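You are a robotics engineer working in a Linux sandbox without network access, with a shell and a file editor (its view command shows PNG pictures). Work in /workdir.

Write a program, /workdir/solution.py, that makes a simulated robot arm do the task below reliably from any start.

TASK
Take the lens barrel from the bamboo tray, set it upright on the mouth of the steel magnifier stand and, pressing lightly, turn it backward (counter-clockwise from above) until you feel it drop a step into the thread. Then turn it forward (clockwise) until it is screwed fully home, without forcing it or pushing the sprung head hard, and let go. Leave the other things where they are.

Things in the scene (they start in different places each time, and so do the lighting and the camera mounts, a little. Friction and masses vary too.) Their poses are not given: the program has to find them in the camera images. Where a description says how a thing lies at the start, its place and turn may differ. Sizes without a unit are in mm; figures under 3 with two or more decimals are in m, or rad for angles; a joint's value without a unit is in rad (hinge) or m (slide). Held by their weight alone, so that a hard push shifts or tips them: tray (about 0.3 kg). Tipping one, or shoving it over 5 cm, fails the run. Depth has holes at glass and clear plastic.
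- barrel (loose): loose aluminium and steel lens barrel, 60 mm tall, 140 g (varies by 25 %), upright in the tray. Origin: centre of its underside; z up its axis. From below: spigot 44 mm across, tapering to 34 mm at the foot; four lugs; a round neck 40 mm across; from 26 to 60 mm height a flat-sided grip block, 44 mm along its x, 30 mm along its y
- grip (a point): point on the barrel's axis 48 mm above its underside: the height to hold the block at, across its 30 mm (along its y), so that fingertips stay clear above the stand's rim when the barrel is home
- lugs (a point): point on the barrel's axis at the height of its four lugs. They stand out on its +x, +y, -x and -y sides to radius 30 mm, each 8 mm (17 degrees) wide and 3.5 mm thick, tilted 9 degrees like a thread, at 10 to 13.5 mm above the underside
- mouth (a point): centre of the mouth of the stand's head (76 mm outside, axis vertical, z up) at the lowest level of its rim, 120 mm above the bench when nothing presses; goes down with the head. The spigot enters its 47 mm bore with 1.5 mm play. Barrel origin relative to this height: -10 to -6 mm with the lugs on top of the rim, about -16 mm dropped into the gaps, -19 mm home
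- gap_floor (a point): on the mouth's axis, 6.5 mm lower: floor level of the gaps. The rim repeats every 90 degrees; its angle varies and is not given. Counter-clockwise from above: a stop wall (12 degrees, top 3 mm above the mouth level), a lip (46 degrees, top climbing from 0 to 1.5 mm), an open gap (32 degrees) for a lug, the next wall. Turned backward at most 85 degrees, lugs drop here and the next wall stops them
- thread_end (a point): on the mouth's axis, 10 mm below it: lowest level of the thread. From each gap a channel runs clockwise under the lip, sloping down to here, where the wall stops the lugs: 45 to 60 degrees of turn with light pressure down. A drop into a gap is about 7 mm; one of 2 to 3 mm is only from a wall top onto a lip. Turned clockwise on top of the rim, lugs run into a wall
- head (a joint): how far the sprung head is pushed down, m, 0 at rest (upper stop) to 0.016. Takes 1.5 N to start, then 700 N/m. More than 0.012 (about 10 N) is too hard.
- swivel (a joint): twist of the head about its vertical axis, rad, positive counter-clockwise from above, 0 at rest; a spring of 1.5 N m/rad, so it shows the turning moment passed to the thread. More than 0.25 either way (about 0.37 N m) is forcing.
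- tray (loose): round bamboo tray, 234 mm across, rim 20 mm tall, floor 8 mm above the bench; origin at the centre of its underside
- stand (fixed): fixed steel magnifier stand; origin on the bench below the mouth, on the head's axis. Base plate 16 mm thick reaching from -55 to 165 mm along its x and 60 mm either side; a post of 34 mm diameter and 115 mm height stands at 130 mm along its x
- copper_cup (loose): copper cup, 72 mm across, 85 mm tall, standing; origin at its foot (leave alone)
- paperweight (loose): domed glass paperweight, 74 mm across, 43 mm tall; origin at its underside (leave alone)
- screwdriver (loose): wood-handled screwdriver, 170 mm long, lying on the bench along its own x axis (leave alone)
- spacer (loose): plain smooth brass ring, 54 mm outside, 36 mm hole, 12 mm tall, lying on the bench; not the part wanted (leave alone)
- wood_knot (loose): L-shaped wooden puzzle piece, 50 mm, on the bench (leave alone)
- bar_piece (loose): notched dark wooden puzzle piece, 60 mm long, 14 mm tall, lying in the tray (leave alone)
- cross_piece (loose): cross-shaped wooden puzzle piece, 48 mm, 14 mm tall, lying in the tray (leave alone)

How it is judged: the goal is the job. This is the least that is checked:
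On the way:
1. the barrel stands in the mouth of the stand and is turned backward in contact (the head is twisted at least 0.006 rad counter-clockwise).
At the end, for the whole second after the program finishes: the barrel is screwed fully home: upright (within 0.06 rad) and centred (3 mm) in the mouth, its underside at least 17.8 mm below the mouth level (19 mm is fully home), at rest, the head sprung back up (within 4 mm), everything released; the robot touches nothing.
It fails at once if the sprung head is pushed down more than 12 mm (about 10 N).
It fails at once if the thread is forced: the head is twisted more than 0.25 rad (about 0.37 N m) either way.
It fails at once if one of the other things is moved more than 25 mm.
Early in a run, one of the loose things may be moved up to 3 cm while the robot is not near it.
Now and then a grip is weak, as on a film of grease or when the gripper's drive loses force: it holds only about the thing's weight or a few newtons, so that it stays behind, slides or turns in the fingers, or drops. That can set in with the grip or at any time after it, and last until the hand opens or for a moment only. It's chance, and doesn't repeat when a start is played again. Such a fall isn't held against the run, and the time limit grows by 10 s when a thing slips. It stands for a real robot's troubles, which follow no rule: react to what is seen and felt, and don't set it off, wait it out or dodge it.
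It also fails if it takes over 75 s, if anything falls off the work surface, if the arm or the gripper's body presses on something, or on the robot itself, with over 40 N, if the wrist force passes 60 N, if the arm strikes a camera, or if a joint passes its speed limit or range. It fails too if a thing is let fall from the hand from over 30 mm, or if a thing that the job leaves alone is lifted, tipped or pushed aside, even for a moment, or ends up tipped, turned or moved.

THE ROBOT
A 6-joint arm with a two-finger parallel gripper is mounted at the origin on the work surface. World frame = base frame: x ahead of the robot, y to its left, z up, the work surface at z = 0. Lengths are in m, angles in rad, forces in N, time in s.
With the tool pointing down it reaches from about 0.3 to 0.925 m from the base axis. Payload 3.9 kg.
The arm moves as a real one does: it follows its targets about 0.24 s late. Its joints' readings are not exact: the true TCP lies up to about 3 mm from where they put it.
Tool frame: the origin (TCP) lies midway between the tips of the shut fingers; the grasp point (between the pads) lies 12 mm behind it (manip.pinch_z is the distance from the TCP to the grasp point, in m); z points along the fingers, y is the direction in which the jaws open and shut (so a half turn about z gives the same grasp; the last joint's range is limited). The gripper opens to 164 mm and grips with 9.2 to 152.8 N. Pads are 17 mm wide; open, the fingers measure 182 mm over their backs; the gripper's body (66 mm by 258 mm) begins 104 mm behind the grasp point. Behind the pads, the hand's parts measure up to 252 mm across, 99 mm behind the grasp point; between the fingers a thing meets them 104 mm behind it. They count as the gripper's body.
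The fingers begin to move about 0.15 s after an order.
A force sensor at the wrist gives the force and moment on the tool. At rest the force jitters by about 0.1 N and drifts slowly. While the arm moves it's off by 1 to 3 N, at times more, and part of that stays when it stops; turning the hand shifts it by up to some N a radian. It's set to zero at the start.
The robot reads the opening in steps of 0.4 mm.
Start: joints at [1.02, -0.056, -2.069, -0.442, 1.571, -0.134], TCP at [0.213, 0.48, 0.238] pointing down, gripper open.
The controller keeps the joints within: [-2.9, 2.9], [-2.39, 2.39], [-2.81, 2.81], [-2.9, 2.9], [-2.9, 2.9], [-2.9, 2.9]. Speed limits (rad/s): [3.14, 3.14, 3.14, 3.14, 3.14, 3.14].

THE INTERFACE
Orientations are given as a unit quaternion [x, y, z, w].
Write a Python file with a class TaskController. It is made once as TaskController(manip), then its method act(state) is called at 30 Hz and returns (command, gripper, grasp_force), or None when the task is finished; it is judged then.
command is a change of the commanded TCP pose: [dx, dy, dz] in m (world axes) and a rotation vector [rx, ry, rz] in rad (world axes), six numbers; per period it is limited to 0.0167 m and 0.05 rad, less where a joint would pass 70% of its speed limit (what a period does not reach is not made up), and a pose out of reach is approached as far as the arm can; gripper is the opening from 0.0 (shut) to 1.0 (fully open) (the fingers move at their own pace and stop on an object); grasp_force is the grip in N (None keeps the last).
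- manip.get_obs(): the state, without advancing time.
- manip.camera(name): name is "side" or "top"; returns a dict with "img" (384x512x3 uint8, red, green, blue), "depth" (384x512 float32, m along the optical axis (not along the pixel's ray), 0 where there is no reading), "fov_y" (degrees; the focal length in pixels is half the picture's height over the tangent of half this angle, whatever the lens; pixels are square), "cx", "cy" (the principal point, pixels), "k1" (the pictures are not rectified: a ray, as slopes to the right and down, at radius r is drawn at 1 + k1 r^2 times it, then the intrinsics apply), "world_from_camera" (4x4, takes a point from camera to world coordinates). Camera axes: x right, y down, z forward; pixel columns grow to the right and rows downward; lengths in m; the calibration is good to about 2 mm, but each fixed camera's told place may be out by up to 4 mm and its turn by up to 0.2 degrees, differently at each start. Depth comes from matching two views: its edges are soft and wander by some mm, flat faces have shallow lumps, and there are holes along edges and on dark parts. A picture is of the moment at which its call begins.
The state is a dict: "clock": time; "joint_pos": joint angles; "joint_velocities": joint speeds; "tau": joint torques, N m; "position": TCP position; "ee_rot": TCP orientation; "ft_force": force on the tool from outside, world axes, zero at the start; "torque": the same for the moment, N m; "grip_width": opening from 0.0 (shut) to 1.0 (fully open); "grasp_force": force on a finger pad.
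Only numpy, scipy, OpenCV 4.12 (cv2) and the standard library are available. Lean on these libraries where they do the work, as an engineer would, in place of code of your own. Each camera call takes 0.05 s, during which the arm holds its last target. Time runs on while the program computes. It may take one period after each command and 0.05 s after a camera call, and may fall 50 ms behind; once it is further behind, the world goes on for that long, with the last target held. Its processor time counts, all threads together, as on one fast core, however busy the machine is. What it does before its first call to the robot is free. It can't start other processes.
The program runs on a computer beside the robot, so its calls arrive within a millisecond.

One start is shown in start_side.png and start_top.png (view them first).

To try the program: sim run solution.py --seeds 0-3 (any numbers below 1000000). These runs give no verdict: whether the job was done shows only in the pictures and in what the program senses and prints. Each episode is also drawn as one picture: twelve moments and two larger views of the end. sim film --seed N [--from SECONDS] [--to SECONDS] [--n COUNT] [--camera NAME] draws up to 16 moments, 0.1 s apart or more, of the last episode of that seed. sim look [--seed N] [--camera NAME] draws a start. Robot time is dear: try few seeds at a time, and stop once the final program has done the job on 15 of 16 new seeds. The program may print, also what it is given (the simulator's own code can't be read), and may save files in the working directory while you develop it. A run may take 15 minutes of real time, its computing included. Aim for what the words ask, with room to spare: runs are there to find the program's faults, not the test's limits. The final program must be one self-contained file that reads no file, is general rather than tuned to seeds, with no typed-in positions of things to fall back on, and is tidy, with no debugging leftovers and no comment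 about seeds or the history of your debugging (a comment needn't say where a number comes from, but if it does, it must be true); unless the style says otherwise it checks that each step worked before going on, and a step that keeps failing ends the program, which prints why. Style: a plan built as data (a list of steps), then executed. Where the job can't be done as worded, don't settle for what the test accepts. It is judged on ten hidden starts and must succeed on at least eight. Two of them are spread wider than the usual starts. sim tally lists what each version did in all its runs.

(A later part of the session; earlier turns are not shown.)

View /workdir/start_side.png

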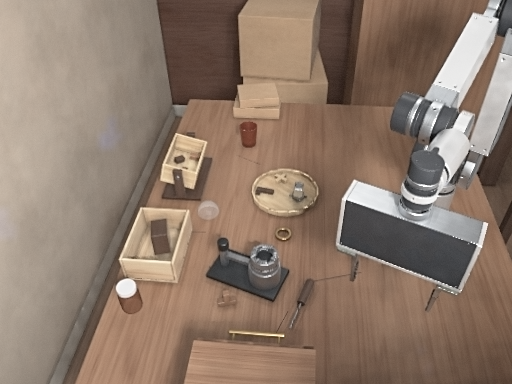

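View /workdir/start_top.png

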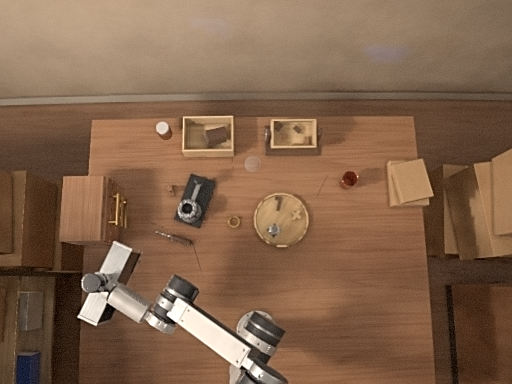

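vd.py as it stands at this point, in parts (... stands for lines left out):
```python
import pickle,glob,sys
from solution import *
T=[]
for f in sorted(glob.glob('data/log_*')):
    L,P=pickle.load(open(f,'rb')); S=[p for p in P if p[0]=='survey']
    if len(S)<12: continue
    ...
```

```bash
cd /workdir; cp solution.py v1.py; cat > solution.py <<'E'
"""Take the lens barrel from the tray and screw it into the magnifier stand.

The cameras find the parts; the wrist sensor guides the seating and both turns.
PLAN, near the end of the file, lists the steps and where to resume when one fails.
Units are m, rad, N and s.
"""
from collections import Counter, deque, namedtuple

import cv2
import numpy as np
from scipy import ndimage, optimize, signal
from scipy.spatial.transform import Rotation

cv2.setNumThreads(1)

# The parts.
TRAY_FLOOR, TRAY_RADIUS = 0.008, 0.115
BARREL_HEIGHT, BARREL_WEIGHT = 0.060, 1.4
GRIP_HEIGHT = 0.048
BLOCK_LENGTH, BLOCK_WIDTH = 0.044, 0.030
BLOCK_MIDDLE, SPIGOT_MIDDLE = 0.044, 0.009  # above the underside
LENS_RADIUS = 0.011
MOUTH_Z = 0.120
RIM_LEVEL, GAP_LEVEL, HOME_LEVEL = -0.009, -0.016, -0.019  # underside against the mouth
HEAD_PRELOAD, HEAD_RATE = 1.5, 700.0
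SWIVEL_RATE = 1.5
PLATE = np.array([[-0.055, -0.06], [0.165, -0.06], [0.165, 0.06], [-0.055, 0.06]])
PLATE_TOP, PLATE_ROUNDING = 0.016, 0.004
POST_X = 0.130

# The ways the barrel can rest on a flat surface: its axis's angle from the vertical,
# its roll about that axis, and its width between level jaws.
Rest = namedtuple("Rest", "tip roll width")
UPRIGHT = Rest(0.0, 0.0, BLOCK_WIDTH)
INVERTED = Rest(np.pi, 0.0, 0.044)
LYING = [Rest(1.74, 0.0, BLOCK_WIDTH), Rest(1.87, np.pi / 2, BLOCK_LENGTH),
         Rest(np.pi / 2, 0.87, 0.052), Rest(np.pi / 2, -0.87, 0.052)]

# The robot.
DT = 1 / 30
MAX_OPENING = 0.164
WRIST_RANGE = 2.7
SENSOR_TO_BARREL = 0.32

# How the job is done.
TRAVEL_Z = 0.21
CLEAR_OPENING = 0.085
LIGHT_GRIP, FIRM_GRIP = 15.0, 40.0
PRESS = 4.0
STOP_MOMENT = 0.12
MIN_DROP = 0.0045
MIN_THREAD_TURN = np.radians(48)
SEARCH_RADIUS = 0.007


class StepFailed(Exception):
    """A step did not do what it should."""


class Slipped(StepFailed):
    """The barrel is in the mouth, but the fingers do not hold it fast and true."""


class Lost(StepFailed):
    """The barrel is out of the hand."""


class Awkward(StepFailed):
    """The barrel has toppled, or stands where the fingers cannot turn around it."""


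class InMouth(StepFailed):
    """The barrel stands loose in the mouth."""


# ---------------------------------------------------------------- geometry

def rot_z(angle):
    c, s = np.cos(angle), np.sin(angle)
    return np.array([[c, -s, 0], [s, c, 0], [0, 0, 1]])


def wrap(angle):
    return (angle + np.pi) % (2 * np.pi) - np.pi


def azimuth(point):
    return np.arctan2(point[1], point[0])


def direction(angle):
    return np.array([np.cos(angle), np.sin(angle)])


def circle(radius, z, count=16):
    a = np.linspace(0, 2 * np.pi, count, endpoint=False)
    return np.c_[radius * np.cos(a), radius * np.sin(a), np.full(count, z)]


def box(xs, ys, zs):
    return np.array([[x, y, z] for x in xs for y in ys for z in zs])


def minimise(cost, start, steps, **options):
    simplex = start + np.vstack([np.zeros(len(start)), np.diag(steps)])
    return optimize.minimize(cost, start, method="Nelder-Mead",
                             options=dict(initial_simplex=simplex, **options))


# -------------------------------------------------------------- perception

def sample(image, pixels):
    return ndimage.map_coordinates(image, [pixels[..., 1], pixels[..., 0]], order=1, mode="nearest")


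def warmth(colour):
    """Near 0 for metal and well above for wood, in light or in shade."""
    return (colour[..., 0] - colour[..., 2]) / (colour[..., 0] + colour[..., 2] + 1)


class View:
    """The average of a few frames of one camera."""

    def __init__(self, frames):
        first = frames[0]
        self.image = np.mean([f["img"] for f in frames], axis=0, dtype=np.float32)
        depths = np.stack([f["depth"] for f in frames])
        seen = (depths > 0).sum(0)
        self.depth = np.where(2 * seen >= len(frames), depths.sum(0) / np.maximum(seen, 1), 0)
        self.focal = self.depth.shape[0] / 2 / np.tan(np.radians(first["fov_y"]) / 2)
        self.centre = np.array([first["cx"], first["cy"]])
        self.k1 = first["k1"]
        pose = np.asarray(first["world_from_camera"])
        self.axes, self.origin = pose[:3, :3], pose[:3, 3]

    def project(self, points):
        local = (points - self.origin) @ self.axes
        slope = local[..., :2] / local[..., 2:]
        return self.centre + self.focal * slope * (1 + self.k1 * (slope ** 2).sum(-1, keepdims=True))

    def cloud(self):
        """World points and their colours."""
        v, u = np.nonzero(self.depth)
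        slope = drawn = (np.c_[u, v] - self.centre) / self.focal
        for _ in range(3):
            slope = drawn / (1 + self.k1 * (slope ** 2).sum(1, keepdims=True))
        local = np.c_[slope, np.ones(len(slope))] * self.depth[v, u][:, None]
        return local @ self.axes.T + self.origin, self.image[v, u]


class BenchMap:
    """Height, greyness and brightness of what lies in front of the robot, on a grid."""

    CELL, CORNER, SHAPE = 0.005, np.array([0.2, -0.6]), (150, 240)

    def __init__(self, view):
        points, colours = view.cloud()
        cells = np.round((points[:, :2] - self.CORNER) / self.CELL).astype(int)
        inside = np.flatnonzero(((cells >= 0) & (cells < self.SHAPE)).all(1))
        rising = inside[np.argsort(points[inside, 2])]
        height, warm = np.full(self.SHAPE, np.nan), np.zeros(self.SHAPE)
        height[tuple(cells[rising].T)] = points[rising, 2]
        warm[tuple(cells[rising].T)] = warmth(colours[rising])
        gap, nearest = ndimage.distance_transform_edt(np.isnan(height), return_indices=True)
        self.height = np.where(gap < 1.5, height[tuple(nearest)], 0)
        self.grey = warm[tuple(nearest)] < 0.6 * np.median(warm[gap == 0])
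        self.xy = self.CORNER + self.CELL * np.moveaxis(np.indices(self.SHAPE), 0, -1)
        pixels = view.project(np.dstack([self.xy, np.full(self.SHAPE, 0.015)]))
        self.brightness = np.log(sample(view.image[..., 1] + 5, pixels))

    def around(self, xy, radius):
        return np.linalg.norm(self.xy - xy, axis=-1) < radius

    def share(self, mask, inner, outer):
        """For every cell, the share of a ring around it that lies in the mask."""
        n = int(outer / self.CELL) + 1
        radius = np.hypot(*np.mgrid[-n:n + 1, -n:n + 1]) * self.CELL
        ring = ((radius >= inner) & (radius <= outer)).astype(np.float32)
        return cv2.filter2D(mask.astype(np.float32), -1, ring / ring.sum())

    def edges(self):
        """The brightness gradient as complex numbers, x + iy."""
        return cv2.Sobel(self.brightness, -1, 0, 1) + 1j * cv2.Sobel(self.brightness, -1, 1, 0)

    def peaks(self, score, least, count=1):
        """The best separate maxima of a score, as (xy, value)."""
        score, found = score.copy(), []
        while len(found) < count and score.max() >= least:
            i, j = np.unravel_index(score.argmax(), score.shape)
            found.append((self.xy[i, j], score[i, j]))
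            score[max(i - 10, 0):i + 11, max(j - 10, 0):j + 11] = 0
        return found


def plate_outline(view, pose):
    """Visible outline points of the base plate (stand frame) and their outward image normals."""
    turn, origin = rot_z(pose[2]), np.r_[pose[:2], 0]
    eye = (view.origin - origin) @ turn
    points, tangents = [], []
    for a, b in zip(PLATE, np.roll(PLATE, -1, axis=0)):
        length = np.linalg.norm(b - a)
        along = (b - a) / length
        outward = np.array([along[1], -along[0]])
        # The outline is where the line of sight grazes the rounded lower or upper edge.
        out, up = (eye[:2] - a) @ outward, eye[2]
        graze = np.array([up, -out]) / np.hypot(up, out)
        z = (PLATE_ROUNDING if out > 0 else PLATE_TOP - PLATE_ROUNDING) + PLATE_ROUNDING * graze[1]
        edge = a + outward * PLATE_ROUNDING * (graze[0] - 1)
        for s in np.arange(0.008, length - 0.007, 0.004):
            point = np.r_[edge + along * s, z]
            x, y, h = (point + (eye - point) / (eye[2] - z) * np.linspace(0, 0.13, 27)[:, None]).T
            hidden = ((np.hypot(x, y) < 0.052) | (np.hypot(x - POST_X, y) < 0.026)
                      | ((x > 0) & (x < POST_X) & (abs(y) < 0.014) & (h < 0.085)))
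            if not hidden.any():
                points.append(point)
                tangents.append(np.r_[along, 0])
    points = np.array(points)
    ahead = points + 0.002 * np.array(tangents)
    step = view.project(ahead @ turn.T + origin) - view.project(points @ turn.T + origin)
    step /= np.linalg.norm(step, axis=1, keepdims=True)
    return points, np.c_[-step[:, 1], step[:, 0]]


def fit_plate(view, pose):
    """Refine (x, y, yaw) of the stand on the edge of its dark plate; also give the edge's contrast."""
    for blur in (2.0, 0.7):
        red = cv2.GaussianBlur(view.image[..., 0], (0, 0), blur)
        points, normals = plate_outline(view, pose)

        def cost(p):
            pixels = view.project(points @ rot_z(p[2]).T + [p[0], p[1], 0])
            return np.mean(sample(red, pixels - blur * normals) - sample(red, pixels + blur * normals))

        best = minimise(cost, pose, blur * np.array([0.003, 0.003, 0.03]), xatol=1e-4, fatol=0.01)
        pose = best.x
    return pose, -best.fun


def find_stand(views, bench):
    """(x, y, yaw) of the stand according to each camera."""
    top = views["top"]
    score = (bench.share(abs(bench.height - MOUTH_Z) < 0.035, 0, 0.034)
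             * bench.share(bench.height < 0.05, 0.06, 0.09)
             * np.minimum(1, 3 * bench.share(bench.grey, 0, 0.055)))
    yaws = np.arange(0, 2 * np.pi, 0.03)
    tail = box(np.arange(0.06, 0.16, 0.01), np.linspace(-0.05, 0.05, 11), [PLATE_TOP])
    tails = np.stack([tail @ rot_z(yaw).T for yaw in yaws])
    warm, fits = warmth(top.image), []
    for xy, value in bench.peaks(score, 0.15, 3):
        tail_warmth = sample(warm, top.project(tails + np.r_[xy, 0])).mean(1)
        yaw = yaws[ndimage.uniform_filter1d(tail_warmth, 7, mode="wrap").argmin()]
        if tail_warmth.min() < 0.7 * np.median(tail_warmth):
            pose, contrast = fit_plate(top, np.r_[xy, yaw])
            fits.append((value * contrast, pose))
    if not fits:
        raise StepFailed("the stand is not to be seen")
    _, from_top = max(fits, key=lambda fit: fit[0])
    from_side, _ = fit_plate(views["side"], from_top)
    if np.linalg.norm(from_top[:2] - from_side[:2]) > 0.025:
        raise StepFailed("the cameras disagree about the stand")
    return {"top": from_top, "side": from_side}


def find_tray(bench):
    """The xy of the tray: the centre of a low ring of edges that all face it."""
    edge = bench.edges()
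    edge = edge ** 2 / (abs(edge) ** 2 + 0.3 ** 2) * (bench.height < 0.05)
    x, y = np.mgrid[-26:27, -26:27] * bench.CELL
    ring = np.exp(-2j * np.arctan2(y, x)) * (abs(np.hypot(x, y) - TRAY_RADIUS) < 0.009)
    found = bench.peaks(signal.fftconvolve(edge, ring / abs(ring).sum(), mode="same").real, 0.35)
    if not found:
        raise StepFailed("the tray is not to be seen")
    return found[0][0]


def find_lump(bench, raised):
    """Rough xy of the best grey lump of the barrel's size among the raised cells."""
    score = bench.share(raised, 0, 0.016) * np.minimum(1, 1.5 * bench.share(bench.grey, 0, 0.016))
    found = bench.peaks(ndimage.gaussian_filter(score, 1.5), 0.2)
    if not found:
        raise StepFailed("the barrel is not to be seen")
    return found[0][0]


def find_free_spot(bench, height):
    """A bare place on the bench around which the hand can lean far to either side."""
    clutter = bench.share(abs(bench.edges()) > 0.6, 0, 0.07)

    def cost(xy):
        offset = bench.xy - xy
        across, along = abs(offset @ direction(azimuth(xy))), abs(offset @ direction(azimuth(xy) + np.pi / 2))
        in_the_way = (across < 0.15) & (height > np.maximum(0.03, 0.7 * along - 0.04)) & (along < 0.25)
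        return in_the_way.sum() + 500 * clutter[bench.around(xy, 0.006)].mean() + 5 * abs(azimuth(xy))

    best = min((radius * direction(swing) for radius in np.arange(0.36, 0.6, 0.04)
                for swing in np.arange(-0.8, 0.81, 0.1)), key=cost)
    if cost(best) > 30:
        raise StepFailed("there is no room to stand the barrel up")
    return best


def barrel_facets():
    """The barrel's lower part and its block as convex facets (region, outward normal or None, corners)."""
    a, b, bevel, low, top = 0.0215, 0.0145, 0.003, 0.027, BARREL_HEIGHT
    xs, ys, zs = (bevel - a, a - bevel), (bevel - b, b - bevel), (low, top - bevel)
    lug = box((0.02, 0.03), (-0.004, 0.004), (0.01, 0.0135))
    lower = [(1, None, lug @ rot_z(k * np.pi / 2).T) for k in range(4)]
    lower += [(2, None, np.r_[circle(0.017, 0), circle(0.022, 0.008), circle(0.022, 0.014)]),
              (2, None, np.r_[circle(0.02, 0.014), circle(0.02, 0.026)]),
              (9, (0, 0, -1), circle(0.017, 0))]
    block = [(3, None, np.r_[box((-a, a), ys, (low, top - 0.002)), box(xs, (-b, b), (low, top - 0.002))])]
    for s in (-1, 1):
        block += [(4, (s, 0, 0), box([s * a], ys, zs)),
                  (5, (0, s, 0), box(xs, [s * b], zs)),
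                  (6, (s, 0, 0), np.r_[box([s * a], ys, [top - bevel]), box([s * (a - bevel)], ys, [top])]),
                  (7, (0, s, 0), np.r_[box(xs, [s * b], [top - bevel]), box(xs, [s * (b - bevel)], [top])])]
    block += [(8, (0, 0, 1), box(xs, ys, [top])), (9, (0, 0, 1), circle(LENS_RADIUS, top))]
    return lower, block


def finger_facets():
    """Pads and fingers on the block, in the barrel's frame."""
    xs, tip = (-0.0085, 0.0085), GRIP_HEIGHT - 0.012
    facets = []
    for s in (-1, 1):
        facets += [(10, None, box(xs, (s * 0.015, s * 0.018), (tip, 0.085))),
                   (11, None, box(xs, (s * 0.018, s * 0.025), (tip, 0.12)))]
    return facets


class Patch:
    """A piece of a picture, to be explained by the barrel drawn in evenly coloured regions.

    The backdrop is an even slope of colour, plus a view without the barrel if there is one.
    """

    LOWER, BLOCK = barrel_facets()
    REGIONS, FINE = 12, 4

    def __init__(self, view, bounds, empty_view=None, in_front=()):
        self.view = view
        self.facets = self.LOWER + self.BLOCK + list(in_front)
        self.vertices = np.vstack([corners for _, _, corners in self.facets])
        self.cuts = np.cumsum([len(corners) for _, _, corners in self.facets])[:-1]
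        outline = view.project(bounds)
        self.corner = np.floor(outline.min(0)).astype(int)
        width, height = np.ceil(outline.max(0)).astype(int) - self.corner + 1
        if (self.corner < 0).any() or (self.corner + [width, height] > view.depth.shape[::-1]).any():
            raise StepFailed("the barrel is at the edge of the picture")
        mask = np.zeros((height, width), np.uint8)
        cv2.fillConvexPoly(mask, cv2.convexHull(np.round(outline - self.corner).astype(np.int32)), 1)
        self.mask = mask > 0
        v, u = np.nonzero(mask)
        pixels = v + self.corner[1], u + self.corner[0]
        self.observed = self.features(view.image[pixels])
        self.backdrop = np.c_[np.ones(len(u)), u / width - 0.5, v / height - 0.5]
        if empty_view is not None:
            self.backdrop = np.c_[self.backdrop, self.features(empty_view.image[pixels])]
        rows, columns = np.indices((height * self.FINE, width * self.FINE)) // self.FINE
        self.first_bin = (rows * width + columns) * self.REGIONS

    @staticmethod
    def features(colours):
        """Brightness and tint, with glints cut off."""
        colours = np.minimum(colours, 1.15 * np.median(colours, axis=0).max()) / np.median(colours)
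        return np.c_[colours.mean(1), 2 * (colours[:, 0] - colours[:, 2])]

    def draw(self, origin, axes):
        eye = (self.view.origin - origin) @ axes
        pixels = self.view.project(self.vertices @ axes.T + origin) - self.corner
        fine = np.round(((pixels + 0.5) * self.FINE - 0.5) * 16).astype(np.int32)
        layers = list(zip(self.facets, np.split(fine, self.cuts)))
        if eye[2] < 0:
            layers = layers[len(self.LOWER):] + layers[:len(self.LOWER)]
        regions = np.zeros(self.first_bin.shape, np.uint8)
        for (region, normal, _), corners in layers:
            if normal is None or eye @ normal > 0:
                cv2.fillConvexPoly(regions, cv2.convexHull(corners), region, shift=4)
        return regions

    def misfit(self, origin, axes):
        bins = (self.first_bin + self.draw(origin, axes)).ravel()
        cover = np.bincount(bins, minlength=self.mask.size * self.REGIONS) / self.FINE ** 2
        cover = cv2.GaussianBlur(cover.reshape(*self.mask.shape, -1), (3, 3), 0.5)[self.mask]
        basis = np.c_[cover[:, 1:], cover[:, :1] * self.backdrop]
        shades = np.linalg.solve(basis.T @ basis + 1e-3 * np.eye(basis.shape[1]), basis.T @ self.observed)
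        error = ((self.observed - basis @ shades) ** 2).sum(1)
        return len(error) * np.log(np.mean(np.sqrt(error + 0.05 ** 2) - 0.04))


def find_lens(view, guess, reach=0.015):
    """Centre of the dark grey lens, at the height of the guess."""
    shade = cv2.GaussianBlur(2 * view.image[..., 0] - view.image[..., 2], (0, 0), 0.6)
    span = np.arange(-reach, reach, 0.001)
    centres = (box(span, span, [0]) + guess)[:, None]
    disc = sample(shade, view.project(centres + np.r_[circle(0.004, 0, 4), circle(0.009, 0, 8)])).mean(1)
    surround = np.median(sample(shade, view.project(centres + circle(0.016, 0, 12))), axis=1)
    return centres[np.argmin(disc - 0.5 * surround), 0]


def fit_upright(views, guesses, floor, empty_views):
    """(x, y, yaw) of the barrel standing at height `floor`, averaged over the cameras."""
    bounds = np.r_[circle(0.04, 0), circle(0.036, 0.064)]
    starts, patches = {}, {}
    for name, view in views.items():
        starts[name] = np.r_[find_lens(view, np.r_[guesses[name], floor + BARREL_HEIGHT])[:2], floor]
        patches[name] = Patch(view, bounds + starts[name], empty_views.get(name))
    yaw = min(np.radians(np.arange(-90, 90, 10)),
              key=lambda a: sum(patches[name].misfit(starts[name], rot_z(a)) for name in views))
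    return np.mean([minimise(lambda p: patch.misfit(np.r_[p[:2], floor], rot_z(p[2])),
                             np.r_[starts[name][:2], yaw], [0.0015, 0.0015, 0.12], maxfev=60).x
                    for name, patch in patches.items()], axis=0)


def fit_fallen(views, guesses, floor, empty_views):
    """How the barrel rests, and (x, y, heading) of its middle, averaged over the cameras."""
    bounds = np.r_[circle(0.05, 0), circle(0.046, 0.064)]
    patches = {name: Patch(view, bounds + np.r_[guesses[name], floor], empty_views.get(name))
               for name, view in views.items()}
    shifts = box(*[(-0.005, 0, 0.005)] * 2, [0])[:, :2]
    fits = []
    for rest in [UPRIGHT, INVERTED] + LYING:
        posture = Rotation.from_euler("YZ", [rest.tip, rest.roll]).as_matrix()
        lift = floor - (patches["top"].vertices @ posture[2]).min()

        def cost(p):
            axes = rot_z(p[2]) @ posture
            foot = p[:2] - axes[:2, 2] * BARREL_HEIGHT / 2
            return sum(patch.misfit(np.r_[guesses[name] + foot, lift], axes) for name, patch in patches.items())

        headings = np.arange(0, 2 * np.pi if rest in LYING else np.pi, np.pi / 8)
        starts = [min((np.r_[shift, heading] for shift in shifts), key=cost) for heading in headings]
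        for start in sorted(starts, key=cost)[:2]:
            best = minimise(cost, start, [0.003, 0.003, 0.15], maxfev=50)
            fits.append((best.fun, rest, best.x))
    _, rest, pose = min(fits, key=lambda fit: fit[0])
    fit_fallen.fits = fits  #DEV
    return rest, pose + np.r_[np.mean(list(guesses.values()), axis=0), 0]


def fit_held(view, empty_view, underside, yaw):
    """The xy at which a camera sees the barrel that the arm reckons to hold at `underside`."""
    patch = Patch(view, np.r_[circle(0.04, 0.005), circle(0.036, 0.066)] + underside, empty_view, finger_facets())

    def cost(shift):
        return patch.misfit(underside + np.r_[shift, 0], rot_z(yaw))

    span = np.linspace(-0.0125, 0.0125, 11)
    start = min(box(span, span, [0])[:, :2], key=cost)
    return underside[:2] + minimise(cost, start, [0.001, 0.001], maxfev=30).x


def still_there(before, after, point):
    """Whether what `before` shows around a point is at the same place in `after`."""
    centre = tuple(before.project(point))
    template = cv2.getRectSubPix(before.image, (17, 21), centre)
    match = cv2.matchTemplate(cv2.getRectSubPix(after.image, (47, 51), centre), template, cv2.TM_CCOEFF_NORMED)
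    _, likeness, _, place = cv2.minMaxLoc(match)
    print("still", round(likeness, 2), place)  #DEV
    return likeness > 0.4 and np.hypot(*(np.array(place) - 15)) < 1.5


class Scene:
    """What the first look showed, against which a dropped barrel stands out."""

    def __init__(self, views):
        self.views, self.bench = views, BenchMap(views["top"])
        self.stand = find_stand(views, self.bench)
        self.mouth = (self.stand["top"][:2] + self.stand["side"][:2]) / 2
        self.first_place = self.barrel_in_tray(self.bench)
        self.height = np.where(self.bench.around(self.first_place, 0.045), TRAY_FLOOR, self.bench.height)

    @staticmethod
    def barrel_in_tray(bench):
        tray = bench.around(find_tray(bench), TRAY_RADIUS)
        return find_lump(bench, tray & (bench.height > np.median(bench.height[tray]) + 0.03))

    def guesses(self, xy):
        """Where each camera should see what the top camera sees at xy."""
        return {name: xy + pose[:2] - self.stand["top"][:2] for name, pose in self.stand.items()}

    def locate_untouched(self, views):
        """Rest, (x, y, yaw) and floor height of the barrel that stands in the tray."""
        xy = self.barrel_in_tray(BenchMap(views["top"]))
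        return UPRIGHT, fit_upright(views, self.guesses(xy), TRAY_FLOOR, {}), TRAY_FLOOR

    def locate_anywhere(self, views):
        """Rest, (x, y, heading) and floor height of a barrel that may have fallen."""
        bench, stand = BenchMap(views["top"]), self.stand["top"]
        risen = bench.height - self.height
        if risen[bench.around(stand[:2], 0.015)].mean() > 0.025:
            floor = MOUTH_Z + RIM_LEVEL
            return UPRIGHT, fit_upright(views, self.guesses(stand[:2]), floor, self.views), floor
        near_robot = ndimage.maximum_filter(self.height, 13) > 0.2
        xy = find_lump(bench, (risen > 0.022) & (bench.height < 0.1) & ~near_robot)
        on_stand = (np.r_[xy - stand[:2], 0] @ rot_z(stand[2]))[:2]
        if ((on_stand > PLATE[0]) & (on_stand < PLATE[2])).all():
            floor = PLATE_TOP
        else:
            floor = TRAY_FLOOR if np.linalg.norm(xy - find_tray(bench)) < TRAY_RADIUS else 0.0
        empty_views = self.views if np.linalg.norm(xy - self.first_place) > 0.1 else {}
        return *fit_fallen(views, self.guesses(xy), floor, empty_views), floor

    def obstruction(self, xy, radius, z):
        """The number of cells near xy that reach up to z."""
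        return np.count_nonzero(self.height[self.bench.around(xy, radius)] > z)


# ------------------------------------------------------------------- robot

class Arm:
    """Keeps the commanded pose and offers motions as generators that yield once a period.

    The hand points down with its x axis at heading `yaw`, and leans by `tilt` towards that axis.
    """

    def __init__(self, manip):
        self.manip = manip
        self.state = manip.get_obs()
        self.position = np.array(self.state["position"])
        self.yaw, self.tilt = self.true_yaw, 0.0
        self.sent = self.position.copy(), Rotation.from_quat(self.state["ee_rot"])
        self.opening, self.grip_force = MAX_OPENING, LIGHT_GRIP
        self.held_width = None
        self.last_sound_yaw = self.yaw
        self.wrenches = deque([np.zeros(6)], maxlen=10)
        self.zero = np.zeros(6)

    def observe(self, state):
        self.state = state
        self.wrenches.append(np.r_[state["ft_force"], state["torque"]])

    def command(self):
        """The change of pose since the last command, and the gripper's order."""
        rotation = Rotation.from_euler("ZYX", [self.yaw, self.tilt, np.pi])
        change = np.r_[self.position - self.sent[0], (rotation * self.sent[1].inv()).as_rotvec()]
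        self.sent = self.position.copy(), rotation
        return change, self.opening / MAX_OPENING, self.grip_force

    def look(self, camera):
        return View([self.manip.camera(camera) for _ in range(3)])

    @property
    def true_yaw(self):
        """The measured yaw, with whole turns counted from the first and last joints."""
        jaws = Rotation.from_quat(self.state["ee_rot"]).apply([0, 1, 0])
        rough = self.state["joint_pos"][0] - self.state["joint_pos"][5]
        return rough + wrap(azimuth(jaws) + np.pi / 2 - rough)

    @property
    def width(self):
        return self.state["grip_width"] * MAX_OPENING

    def wrench(self, samples=3):
        return np.mean(list(self.wrenches)[-samples:], axis=0) - self.zero

    def tare(self, missing_weight=0.0):
        self.zero = np.mean(self.wrenches, axis=0) - [0, 0, missing_weight, 0, 0, 0]

    def side_force(self):
        """Sideways force on the barrel, read from the moment, which is far less noisy."""
        moment = self.wrench()[3:]
        return np.array([-moment[1], moment[0]]) / SENSOR_TO_BARREL

    def nearest_yaw(self, yaw, xy, within=WRIST_RANGE):
        """Of the yaws that give the same grasp at xy, the one that needs least turning."""
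        options = yaw + np.pi * np.arange(-4, 5)
        options = options[abs(options - azimuth(xy)) < within]
        return options[np.argmin(abs(options - self.yaw))]

    def tick(self):
        """Let one period pass, watching what is held."""
        yield
        if self.held_width is None:
            return
        if self.width < BLOCK_WIDTH - 0.005:
            self.held_width = None
            raise Lost("the barrel left the fingers")
        if self.width < self.held_width + 0.0007:
            self.last_sound_yaw = self.true_yaw

    def grip_is_weak(self):
        return self.state["grasp_force"] < 0.3 * self.grip_force

    def wait(self, seconds):
        for _ in range(round(seconds / DT)):
            yield from self.tick()

    def move(self, xy=None, z=None, yaw=None, tilt=None, speed=0.3, settle=0.4, max_push=None):
        """Go smoothly to a pose, swinging round the base; what is not given stays."""
        start = np.r_[np.hypot(*self.position[:2]), azimuth(self.position), self.position[2], self.yaw, self.tilt]
        goal = start.copy()
        if xy is not None:
            goal[:2] = np.hypot(*xy), azimuth(xy)
        for index, value in enumerate((z, yaw, tilt), start=2):
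            if value is not None:
                goal[index] = value
        span = goal - start
        length = np.linalg.norm([span[0], span[1] * max(start[0], goal[0]), span[2]])
        turn = np.linalg.norm(span[3:])
        wrist_turn = abs(span[3] - span[1])
        seconds = max(length / speed, turn / 1.4, wrist_turn / 1.9) * np.pi / 2
        periods = int(max(seconds, 0.3, 2.5 * np.sqrt(length)) / DT) + 1
        baseline = self.wrench(10)[2]
        for done in np.arange(1, periods + 1) / periods:
            radius, swing, height, self.yaw, self.tilt = start + span * (1 - np.cos(np.pi * done)) / 2
            self.position = np.r_[radius * direction(swing), height]
            yield from self.tick()
            if max_push and abs(self.wrench(2)[2] - baseline) > max_push:
                yield from self.halt()
                raise StepFailed("something is in the way")
        yield from self.wait(settle)

    def pinch_at(self, xy, z, tilt, **options):
        """Bring the point between the pads to a place, leaning by `tilt`."""
        pinch = self.manip.pinch_z
        yield from self.move(xy - pinch * np.sin(tilt) * direction(self.yaw), z - pinch * np.cos(tilt),
                             tilt=tilt, **options)

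    def halt(self):
        """Take the target back to where the lagging hand is."""
        here = np.array(self.state["position"])
        while np.linalg.norm(here - self.position) > 1e-6:
            step = here - self.position
            self.position = self.position + step * min(1, 0.015 / np.linalg.norm(step))
            yield

    def set_down(self, travel=0.018):
        """Creep down until what is held touches, and open."""
        baseline, lowest = self.wrench(4)[2], self.position[2] - travel
        while self.position[2] > lowest and self.wrench(2)[2] - baseline < 2.5:
            self.position = self.position - [0, 0, 0.008 * DT]
            yield from self.tick()
        yield from self.halt()
        yield from self.open()

    def close(self, force):
        """Shut the fingers and return the width at which they come to rest."""
        self.opening, self.grip_force = 0.0, force
        yield from self.wait(0.3)
        widths = deque(maxlen=6)
        for _ in range(60):
            widths.append(self.width)
            if len(widths) == widths.maxlen and np.ptp(widths) < 0.0005:
                break
            yield from self.tick()
        return self.width

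    def hold(self, least, most):
        """Grip firmly something whose width is in a range; a grip that feels weak is taken anew."""
        for _ in range(3):
            width = yield from self.close(FIRM_GRIP)
            if not least < width < most:
                raise Lost(f"the fingers met {width * 1000:.0f} mm, which is not the barrel's width")
            if not self.grip_is_weak():
                self.held_width = width
                return
            yield from self.open(width + 0.015)
        raise Lost("the grip has no force")

    def open(self, opening=CLEAR_OPENING):
        self.held_width, self.opening, self.grip_force = None, opening, FIRM_GRIP
        for _ in range(60):
            yield from self.tick()
            if self.width > opening - 0.004:
                return
        raise StepFailed("the fingers do not open")


# --------------------------------------------------------------------- job

class Job:
    """The steps of the task, and what they have learnt so far."""

    def __init__(self, manip):
        self.arm = Arm(manip)
        self.reach = GRIP_HEIGHT - manip.pinch_z  # from the barrel's underside up to the TCP
        self.lookout = self.arm.position.copy(), self.arm.yaw
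        self.scene = self.views = None
        self.rest = self.barrel = self.floor = None  # as last seen
        self.touched = False
        self.mouth = None  # its xy as the arm reckons
        self.level = RIM_LEVEL  # where the barrel rests in the mouth
        self.wall_yaw = None

    # Finding and picking up.

    def survey(self):
        arm = self.arm
        place, yaw = self.lookout
        if np.linalg.norm(arm.position - place) > 0.01:
            yield from arm.open()
            yield from arm.move(z=max(arm.position[2], TRAVEL_Z), tilt=0, speed=0.4, settle=0)
            yield from arm.move(place[:2], place[2], yaw, speed=0.47, settle=0.3)
        self.views = {name: arm.look(name) for name in ("top", "side")}
        if self.scene is None:
            self.scene = Scene(self.views)
            self.mouth = self.scene.mouth
        locate = self.scene.locate_anywhere if self.touched else self.scene.locate_untouched
        self.rest, self.barrel, self.floor = locate(self.views)
        print("survey", np.round(self.rest, 2), np.round(self.barrel, 3), self.floor)  #DEV
        if self.floor > PLATE_TOP:
            raise InMouth("the barrel stands in the mouth")
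        if self.rest != UPRIGHT:
            raise Awkward("the barrel has toppled")
        if self.touched and self.scene.obstruction(self.barrel[:2], 0.062, self.floor + self.reach) > 2:
            raise Awkward("the barrel stands close to something")

    def approach(self):
        arm, xy = self.arm, self.barrel[:2]
        arm.opening = CLEAR_OPENING + 0.01
        yield from arm.move(xy, TRAVEL_Z, arm.nearest_yaw(self.barrel[2] + np.pi / 2, xy), speed=0.47, settle=0.2)
        if not still_there(self.views["side"], arm.look("side"), np.r_[xy, self.floor + 0.035]):
            raise StepFailed("the barrel has been moved")
        self.touched = True
        yield from arm.move(z=self.floor + self.reach, speed=0.2, max_push=12)

    def centre(self):
        """Pinch the block lengthwise, so that the barrel's axis ends up on the axis the hand turns about."""
        arm = self.arm
        width = yield from arm.close(LIGHT_GRIP)
        yield from arm.open()
        if abs(width - BLOCK_WIDTH) < 0.002:
            yield from self.quarter_turn()
            width = yield from arm.close(LIGHT_GRIP)
            yield from arm.open()
        if abs(width - BLOCK_LENGTH) > 0.004:
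            raise StepFailed(f"the fingers met {width * 1000:.0f} mm, not the block's length")

    def quarter_turn(self):
        arm = self.arm
        yield from arm.move(yaw=arm.yaw + np.copysign(np.pi / 2, azimuth(arm.position) - arm.yaw), settle=0.2)

    def hold_block(self):
        yield from self.arm.hold(BLOCK_WIDTH - 0.003, BLOCK_WIDTH + 0.003)

    def grasp(self):
        yield from self.quarter_turn()
        yield from self.hold_block()

    def carry(self):
        """Bring the barrel over the mouth, turned so that the side camera sees it between the fingers."""
        arm, mouth = self.arm, self.scene.mouth
        facing = azimuth(self.views["side"].origin[:2] - mouth)
        yield from arm.move(z=TRAVEL_Z, speed=0.2, settle=0)
        yield from arm.move(mouth, yaw=arm.nearest_yaw(facing, mouth), settle=0.5)

    def aim(self):
        """See barrel and stand with the same camera, which cancels most of its error and the arm's."""
        arm, scene = self.arm, self.scene
        view, here = arm.look("side"), arm.state["position"]
        seen = fit_held(view, scene.views["side"], here - [0, 0, self.reach], arm.true_yaw)
        correction = np.clip(here[:2] - seen + scene.stand["side"][:2] - scene.mouth, -0.012, 0.012)
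        # Along the line of sight, a shift looks like a change of height: trust it only in part.
        sight = direction(azimuth(view.origin[:2] - scene.mouth))
        self.mouth = scene.mouth + correction - 0.45 * (correction @ sight) * sight
        print("aim", np.round(1e3 * correction, 1))  #DEV
        # Stop high enough for a barrel that has slid down to the fingertips.
        yield from arm.move(self.mouth, MOUTH_Z + 0.025 + self.reach, self.start_yaw(), speed=0.1, settle=0.6)
        arm.tare()

    def start_yaw(self):
        """A yaw that leaves the wrist room for both turns."""
        return azimuth(self.mouth) + np.clip(self.arm.yaw - azimuth(self.mouth), -0.8, 0.2)

    # Working by feel.

    def underside(self):
        """Height of the barrel's underside against the mouth, allowing for the head's give."""
        give = max(self.arm.wrench(6)[2] - HEAD_PRELOAD, 0) / HEAD_RATE
        return self.arm.state["position"][2] - self.reach + give - MOUTH_Z

    def comply(self, centring=False):
        """For one period, keep a light pressure down, give way sideways and watch for slip."""
        arm = self.arm
        side, height = arm.side_force(), arm.position[2] - self.reach - MOUTH_Z
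        slack, gain = (0.4, 0.0012) if centring else (1.0, 0.0004)
        load = np.linalg.norm(side) + 1e-9
        across = side / load * np.clip((load - slack) * gain, 0, 0.003)
        press_gain, fastest = (0.003, 0.012) if height > 0.004 else (0.002, 0.008)
        rise = np.clip((arm.wrench()[2] - PRESS) * press_gain, -fastest, 0.015)
        arm.position = arm.position + np.r_[across, rise] * DT
        yield from arm.tick()
        if height > RIM_LEVEL:
            return
        if arm.width > arm.held_width + 0.002:
            raise Slipped("the barrel turns in the fingers")
        if arm.grip_is_weak():
            raise Slipped("the grip has lost its force")
        if arm.position[2] < MOUTH_Z + 0.005:
            raise Slipped("the barrel slides up between the fingers")

    def press(self):
        """Press until the load is steady and the barrel has stopped sinking."""
        arm, steady = self.arm, 0
        for _ in range(round(10 / DT)):
            yield from self.comply(centring=True)
            calm = abs(arm.wrench(6)[2] - PRESS) < 0.6 and np.linalg.norm(arm.side_force()) < 1.0
            steady = steady + 1 if calm else 0
            if steady >= 9:
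                return
        if abs(arm.wrench(6)[2] - PRESS) > 1.5:
            raise Slipped("the pressure does not build up")

    def turn(self, rate, limit):
        """Turn under light pressure up to a stop and relax; return the stop's yaw, or None."""
        arm, sense = self.arm, np.sign(rate)
        goal = arm.yaw + sense * limit
        while sense * (goal - arm.yaw) > 0 and sense * (arm.yaw - azimuth(arm.position)) < WRIST_RANGE:
            arm.yaw += rate * DT
            yield from self.comply()
            moment = arm.wrench(2)[5]
            if -sense * moment > STOP_MOMENT:
                stop = arm.true_yaw + moment / SWIVEL_RATE
                while abs(stop - arm.yaw) > 1e-6:
                    arm.yaw += np.clip(stop - arm.yaw, -0.03, 0.03)
                    yield from self.comply()
                for _ in range(10):
                    yield from self.comply()
                return stop
        return None

    def seat(self):
        yield from self.press()
        print("seat", np.round(1e3 * np.r_[self.underside(), self.arm.position[:2] - self.mouth], 1))  #DEV

    def find_thread(self):
        """Turn backward until the lugs have dropped into the gaps and meet the walls."""
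        arm = self.arm
        for _ in range(2):
            start = self.underside()
            self.wall_yaw = yield from self.turn(0.42, np.radians(110))
            if self.wall_yaw is None:
                if start < RIM_LEVEL / 2:
                    raise Slipped("the barrel meets no wall")
                raise StepFailed("no drop and no wall: the barrel stands on the rim, beside the bore")
            dropped_before, self.level = self.level < RIM_LEVEL, GAP_LEVEL
            yield from self.press()
            print("wall", np.round([np.degrees(self.wall_yaw - azimuth(self.mouth)), 1e3 * start, 1e3 * self.underside()], 1))  #DEV
            if dropped_before or start - self.underside() > MIN_DROP:
                return
            # The lugs began in the gaps: set them on the lips, so that the drop can be felt.
            self.level = RIM_LEVEL
            yield from arm.move(yaw=arm.yaw - 0.1, settle=0)
            yield from arm.move(z=arm.position[2] + 0.016, speed=0.03, settle=0.2, max_push=12)
            yield from arm.move(yaw=arm.yaw - 0.5, settle=0.2)
            yield from self.press()
        raise Slipped("the barrel meets a wall without dropping")

    def screw_home(self):
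        """Turn forward to the stop, which must come after the thread's full turn and descent."""
        start = self.underside()
        stop = yield from self.turn(-0.33, np.radians(80))
        if stop is None:
            raise Slipped("the barrel meets no stop")
        turned, sunk = self.wall_yaw - stop, start - self.underside()
        print("home", np.round([np.degrees(turned), 1e3 * sunk, 1e3 * self.underside()], 1), np.round(1e3 * (self.arm.position[:2] - self.mouth), 1))  #DEV
        if turned < MIN_THREAD_TURN or sunk < 0.001:
            raise Slipped(f"stopped after {np.degrees(turned):.0f} degrees and {sunk * 1000:.1f} mm, short of home")

    def let_go(self):
        arm = self.arm
        arm.held_width = None
        yield from arm.move(z=arm.position[2] + 0.0025, settle=0.2)
        yield from arm.open()
        yield from arm.move(z=TRAVEL_Z + 0.03, speed=0.2)

    def inspect(self):
        expected = np.r_[self.scene.stand["side"][:2], MOUTH_Z + HOME_LEVEL + BARREL_HEIGHT]
        lens = find_lens(self.arm.look("side"), expected)
        print("inspect", np.round(1e3 * (lens - expected), 1))  #DEV
        if np.linalg.norm(lens - expected) > 0.008:
            raise StepFailed("the lens is not seen at its home position")
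        yield from self.arm.tick()

    # Remedies.

    def regrip(self):
        """Leave the barrel standing in the mouth and take a fresh hold of it."""
        arm = self.arm
        yield from arm.move(yaw=arm.last_sound_yaw, settle=0)
        yield from arm.open(0.06)
        yield from self.hold_in_mouth(arm.position[:2])

    def reach_into_mouth(self):
        arm = self.arm
        self.level = RIM_LEVEL
        yaw = azimuth(self.mouth) - 0.4
        yaw += wrap(2 * (self.barrel[2] - yaw)) / 2
        yield from arm.move(self.mouth, TRAVEL_Z, yaw, speed=0.47, settle=0.2)
        yield from self.hold_in_mouth(self.mouth)

    def hold_in_mouth(self, xy):
        arm = self.arm
        yield from arm.move(xy, MOUTH_Z + self.level + self.reach, speed=0.1, settle=0.6, max_push=8)
        arm.tare(BARREL_WEIGHT)
        yield from self.hold_block()

    def search(self):
        """Feel for the bore on a ring around the place where the barrel came down on the rim."""
        arm, rim = self.arm, self.underside()
        for angle in np.radians([90, 270, 30, 210, 150, 330]):
            yield from arm.move(z=MOUTH_Z + rim + 0.005 + self.reach, settle=0)
            yield from arm.move(self.mouth + SEARCH_RADIUS * direction(angle), yaw=self.start_yaw(), settle=0.1)
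            yield from self.press()
            if self.underside() < rim - 0.004:
                return
        raise StepFailed("the bore cannot be found")

    def fetch(self):
        """Take the barrel from above, however it rests, and put it on a free spot."""
        arm, scene = self.arm, self.scene
        xy, heading = self.barrel[:2], self.barrel[2]
        if self.rest == UPRIGHT:
            height, yaws = self.reach, [heading, heading + np.pi / 2]
        elif self.rest == INVERTED:  # by the spigot, between the lugs
            height, yaws = 0.04, [heading - np.pi / 4, heading + np.pi / 4]
        else:
            height, yaws = 0.017, [heading]
            xy = xy + (BLOCK_MIDDLE - BARREL_HEIGHT / 2) * direction(heading)

        def obstruction(yaw):
            fingers = [xy + side * 0.04 * direction(yaw + np.pi / 2) for side in (-1, 1)]
            return sum(scene.obstruction(finger, 0.012, self.floor + max(height, 0.03)) for finger in fingers)

        yaw = arm.nearest_yaw(min(yaws, key=obstruction), xy)
        if obstruction(yaw) > 8:
            raise StepFailed("there is no room for the fingers beside the barrel")
        spot = find_free_spot(scene.bench, scene.height)
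        arm.opening = 0.075
        yield from arm.move(xy, TRAVEL_Z, yaw, speed=0.47, settle=0)
        yield from arm.move(z=self.floor + height + 0.025, settle=0, max_push=12)
        yield from arm.move(z=self.floor + height, speed=0.05, settle=0.3, max_push=8)
        yield from arm.hold(0.027, 0.057)
        if self.rest in LYING:
            self.rest = min(LYING, key=lambda rest: abs(rest.width - arm.width))
        yield from arm.move(z=TRAVEL_Z - 0.01, settle=0)
        yield from arm.move(spot, yaw=arm.nearest_yaw(azimuth(spot) + np.pi / 2, spot, within=2), settle=0)
        self.barrel = np.r_[spot, heading + arm.yaw - yaw]
        yield from arm.move(z=height + 0.009, settle=0.5)
        yield from arm.set_down()

    def stand_up(self):
        """Tip the barrel onto its foot: lean one way, grip, lean the other way."""
        arm, xy = self.arm, self.barrel[:2]
        lying_height = 0.025
        if self.rest == INVERTED:
            yield from self.tip_over(xy, BARREL_HEIGHT - SPIGOT_MIDDLE, lying_height, np.pi / 2)
            xy = xy + (BLOCK_MIDDLE - SPIGOT_MIDDLE) * direction(arm.yaw)
            yield from self.tip_over(xy, lying_height, BLOCK_MIDDLE, np.pi / 2)
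        elif self.rest != UPRIGHT:
            angle = np.copysign(self.rest.tip, np.cos(self.barrel[2] - arm.yaw))
            yield from self.tip_over(xy, lying_height, BLOCK_MIDDLE, angle)

    def tip_over(self, xy, height_before, height_after, angle):
        arm = self.arm
        yield from arm.pinch_at(xy, height_before, angle / 2, settle=0.2)
        yield from arm.hold(0.027, 0.057)
        yield from arm.pinch_at(xy, 0.07, angle / 2, settle=0)
        yield from arm.pinch_at(xy, 0.07, -angle / 2, settle=0)
        yield from arm.pinch_at(xy, height_after + 0.009, -angle / 2, settle=0.5)
        yield from arm.set_down()


# -------------------------------------------------------------------- plan

# A step: its name, its action, the next step if it works (None ends the job), and the
# step to resume at for each kind of failure (any other kind ends the program).
Step = namedtuple("Step", "name action then on_failure")
MAX_FAILURES = 4
LOOK_AGAIN = {StepFailed: "survey", Lost: "survey"}
AT_MOUTH = {Lost: "survey", Slipped: "regrip"}

PLAN = [
    Step("survey", Job.survey, "approach", {**LOOK_AGAIN, Awkward: "fetch", InMouth: "reach into mouth"}),
    Step("approach", Job.approach, "centre", LOOK_AGAIN),
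    Step("centre", Job.centre, "grasp", LOOK_AGAIN),
    Step("grasp", Job.grasp, "carry", LOOK_AGAIN),
    Step("carry", Job.carry, "aim", {Lost: "survey"}),
    Step("aim", Job.aim, "seat", {Lost: "survey"}),
    Step("seat", Job.seat, "find thread", AT_MOUTH),
    Step("find thread", Job.find_thread, "screw home", {**AT_MOUTH, StepFailed: "search"}),
    Step("screw home", Job.screw_home, "let go", AT_MOUTH),
    Step("let go", Job.let_go, "inspect", {StepFailed: "let go"}),
    Step("inspect", Job.inspect, None, {}),
    # Remedies, reached only after a failure.
    Step("regrip", Job.regrip, "seat", LOOK_AGAIN),
    Step("reach into mouth", Job.reach_into_mouth, "seat", LOOK_AGAIN),
    Step("search", Job.search, "find thread", AT_MOUTH),
    Step("fetch", Job.fetch, "stand up", LOOK_AGAIN),
    Step("stand up", Job.stand_up, "survey", LOOK_AGAIN),
]


def execute(plan, job):
    steps, failures = {step.name: step for step in plan}, Counter()
    name = plan[0].name
    while name is not None:
        step = steps[name]
        job.step = step.name  #DEV
        try:
            yield from step.action(job)
            name = step.then
        except StepFailed as failure:
            print(f"{job.arm.state['clock']:.1f} s: '{name}' failed: {failure}")
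            failures[name] += 1
            if type(failure) not in step.on_failure or failures[name] >= MAX_FAILURES:
                print(f"giving up at '{name}'")
                return
            name = step.on_failure[type(failure)]
    print("the barrel is screwed home")


class TaskController:
    def __init__(self, manip):
        self.job = Job(manip)
        self.run = execute(PLAN, self.job)

    def act(self, state):
        self.job.arm.observe(state)
        try:
            next(self.run)
        except StopIteration:
            return None
        return self.job.arm.command()
E
cat > vd.py <<'E'
import pickle,glob,sys,time
from solution import *
np.set_printoptions(precision=3,suppress=True,linewidth=200)
T=[]
for f in sorted(glob.glob(sys.argv[1] if len(sys.argv)>1 else 'data/log_*')):
    L,P=pickle.load(open(f,'rb')); S=[p for p in P if p[0]=='survey']
    V0={n:View([p[3] for p in S[:6] if p[2]==n]) for n in('top','side')}; sc=Scene(V0)
    for k in range(6 if len(S)>6 else 0,len(S),6):
        V={n:View([p[3] for p in S[k:k+6] if p[2]==n]) for n in('top','side')}
        t=time.process_time(); rest,b,fl=sc.locate_anywhere(V); t=time.process_time()-t
        F=sorted(fit_fallen.fits,key=lambda a:a[0]); R=[UPRIGHT,INVERTED]+LYING
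        print(f[-10:],R.index(rest),b,fl,'%.2fs'%t,[(R.index(r),int(c-F[0][0]),int(np.degrees(x[2]))) for c,r,x in F[:6]],find_free_spot(sc.bench,sc.height), sc.locate_untouched(V)[1] if rest==UPRIGHT and fl==.008 else ''); t=[]
        for n in('side','top'):
            c=b[:2]+sc.stand[n][:2]-sc.mouth; p=Patch(V[n],np.r_[circle(0.05, 0), circle(0.046, 0.064)]+np.r_[c,fl]); ax=rot_z(b[2])@Rotation.from_euler("YZ", [rest.tip, rest.roll]).as_matrix()
            o=np.r_[c-ax[:2,2]*.03,fl-(p.vertices@ax[2]).min()]; h,w=p.mask.shape; im=V[n].image[p.corner[1]:p.corner[1]+h,p.corner[0]:p.corner[0]+w,::-1]
            im=cv2.resize(np.clip(im*230/np.percentile(im,98),0,255).astype('u1'),None,fx=12,fy=12,interpolation=cv2.INTER_CUBIC); lab=cv2.resize(p.draw(o,ax),None,fx=3,fy=3,interpolation=cv2.INTER_NEAREST)
            im[(lab!=np.roll(lab,1,0))|(lab!=np.roll(lab,1,1))]=(0,255,0); t.append(cv2.resize(im,(300,300)))
        T.append(np.vstack(t))
cv2.imwrite('z.png',np.hstack(T[-6:]))
E
export OMP_NUM_THREADS=1; mv data/old/log_$(ls data/old | head -1 | cut -c5-) data/exp1.pkl; python3 vd.py 'data/old/log*'; python3 vd.py
```

View /workdir/z.png

```text
617097.pkl 0 [ 0.452 -0.121  1.121] 0.008 0.74s [(0, 0, 64), (0, 0, 62), (1, 185, 130), (1, 189, 20), (3, 196, 95), (3, 201, 99)] [ 0.429 -0.294] [ 0.452 -0.121  1.097]
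622377.pkl 0 [0.562 0.087 2.561] 0.008 0.79s [(0, 0, 146), (0, 58, 45), (3, 61, 94), (3, 66, 92), (5, 133, 278), (1, 141, 9)] [0.42 0.13] [ 0.562  0.087 -0.586]
957177.pkl 0 [ 0.469 -0.156  0.765] 0.008 0.74s [(0, 0, 43), (0, 1, 44), (3, 141, 86), (3, 144, 84), (1, 144, 46), (1, 147, 44)] [ 0.358 -0.036] [ 0.469 -0.156  0.783]
839625.pkl 0 [ 0.471 -0.293 -0.037] 0.008 0.71s [(0, 0, -2), (0, 1, 172), (1, 160, 44), (1, 187, -2), (3, 207, 29), (3, 214, 88)] [ 0.56 -0.  ] [ 0.472 -0.292 -0.225]
073476.pkl 0 [ 0.5   -0.201  1.283] 0.008 0.71s [(0, 0, 73), (0, 2, 75), (1, 179, 42), (1, 191, -5), (3, 229, 88), (3, 235, 90)] [ 0.358 -0.036] [ 0.5   -0.201  1.287]
667404.pkl 5 [ 0.452 -0.089  2.766] 0.008 0.72s [(5, 0, 158), (5, 0, 157), (4, 8, 158), (3, 11, 330), (3, 24, 158), (4, 38, 351)] [ 0.297 -0.203] 
732639.pkl 0 [0.56  0.053 0.915] 0.0 0.75s [(0, 0, 52), (0, 1, 54), (1, 262, 138), (1, 262, 49), (3, 276, 96), (3, 278, 95)] [ 0.428 -0.361] 
327989.pkl 1 [0.511 0.081 1.454] 0.0 0.75s [(1, 0, 83), (1, 0, -3), (0, 37, 56), (0, 41, 57), (2, 120, 90), (3, 132, 92)] [ 0.428 -0.361] 
506864.pkl 3 [ 0.44  -0.332  1.057] 0.008 0.71s [(3, 0, 60), (3, 0, 60), (5, 39, 72), (4, 40, 47), (5, 43, 249), (4, 50, 55)] [ 0.358 -0.036] 
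Traceback (most recent call last):
  File "/workdir/vd.py", line 12, in <module>
    print(f[-10:],R.index(rest),b,fl,'%.2fs'%t,[(R.index(r),int(c-F[0][0]),int(np.degrees(x[2]))) for c,r,x in F[:6]],find_free_spot(sc.bench,sc.height), sc.locate_untouched(V)[1] if rest==UPRIGHT and fl==.008 else ''); t=[]
                                                                                                                      ~~~~~~~~~~~~~~^^^^^^^^^^^^^^^^^^^^
  File "/workdir/solution.py", line 298, in find_free_spot
    raise StepFailed("there is no room to stand the barrel up")
solution.StepFailed: there is no room to stand the barrel up
Traceback (most recent call last):
  File "/workdir/vd.py", line 12, in <module>
    print(f[-10:],R.index(rest),b,fl,'%.2fs'%t,[(R.index(r),int(c-F[0][0]),int(np.degrees(x[2]))) for c,r,x in F[:6]],find_free_spot(sc.bench,sc.height), sc.locate_untouched(V)[1] if rest==UPRIGHT and fl==.008 else ''); t=[]
                                                                                                                      ~~~~~~~~~~~~~~^^^^^^^^^^^^^^^^^^^^
  File "/workdir/solution.py", line 298, in find_free_spot
    raise StepFailed("there is no room to stand the barrel up")
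solution.StepFailed: there is no room to stand the barrel up
```

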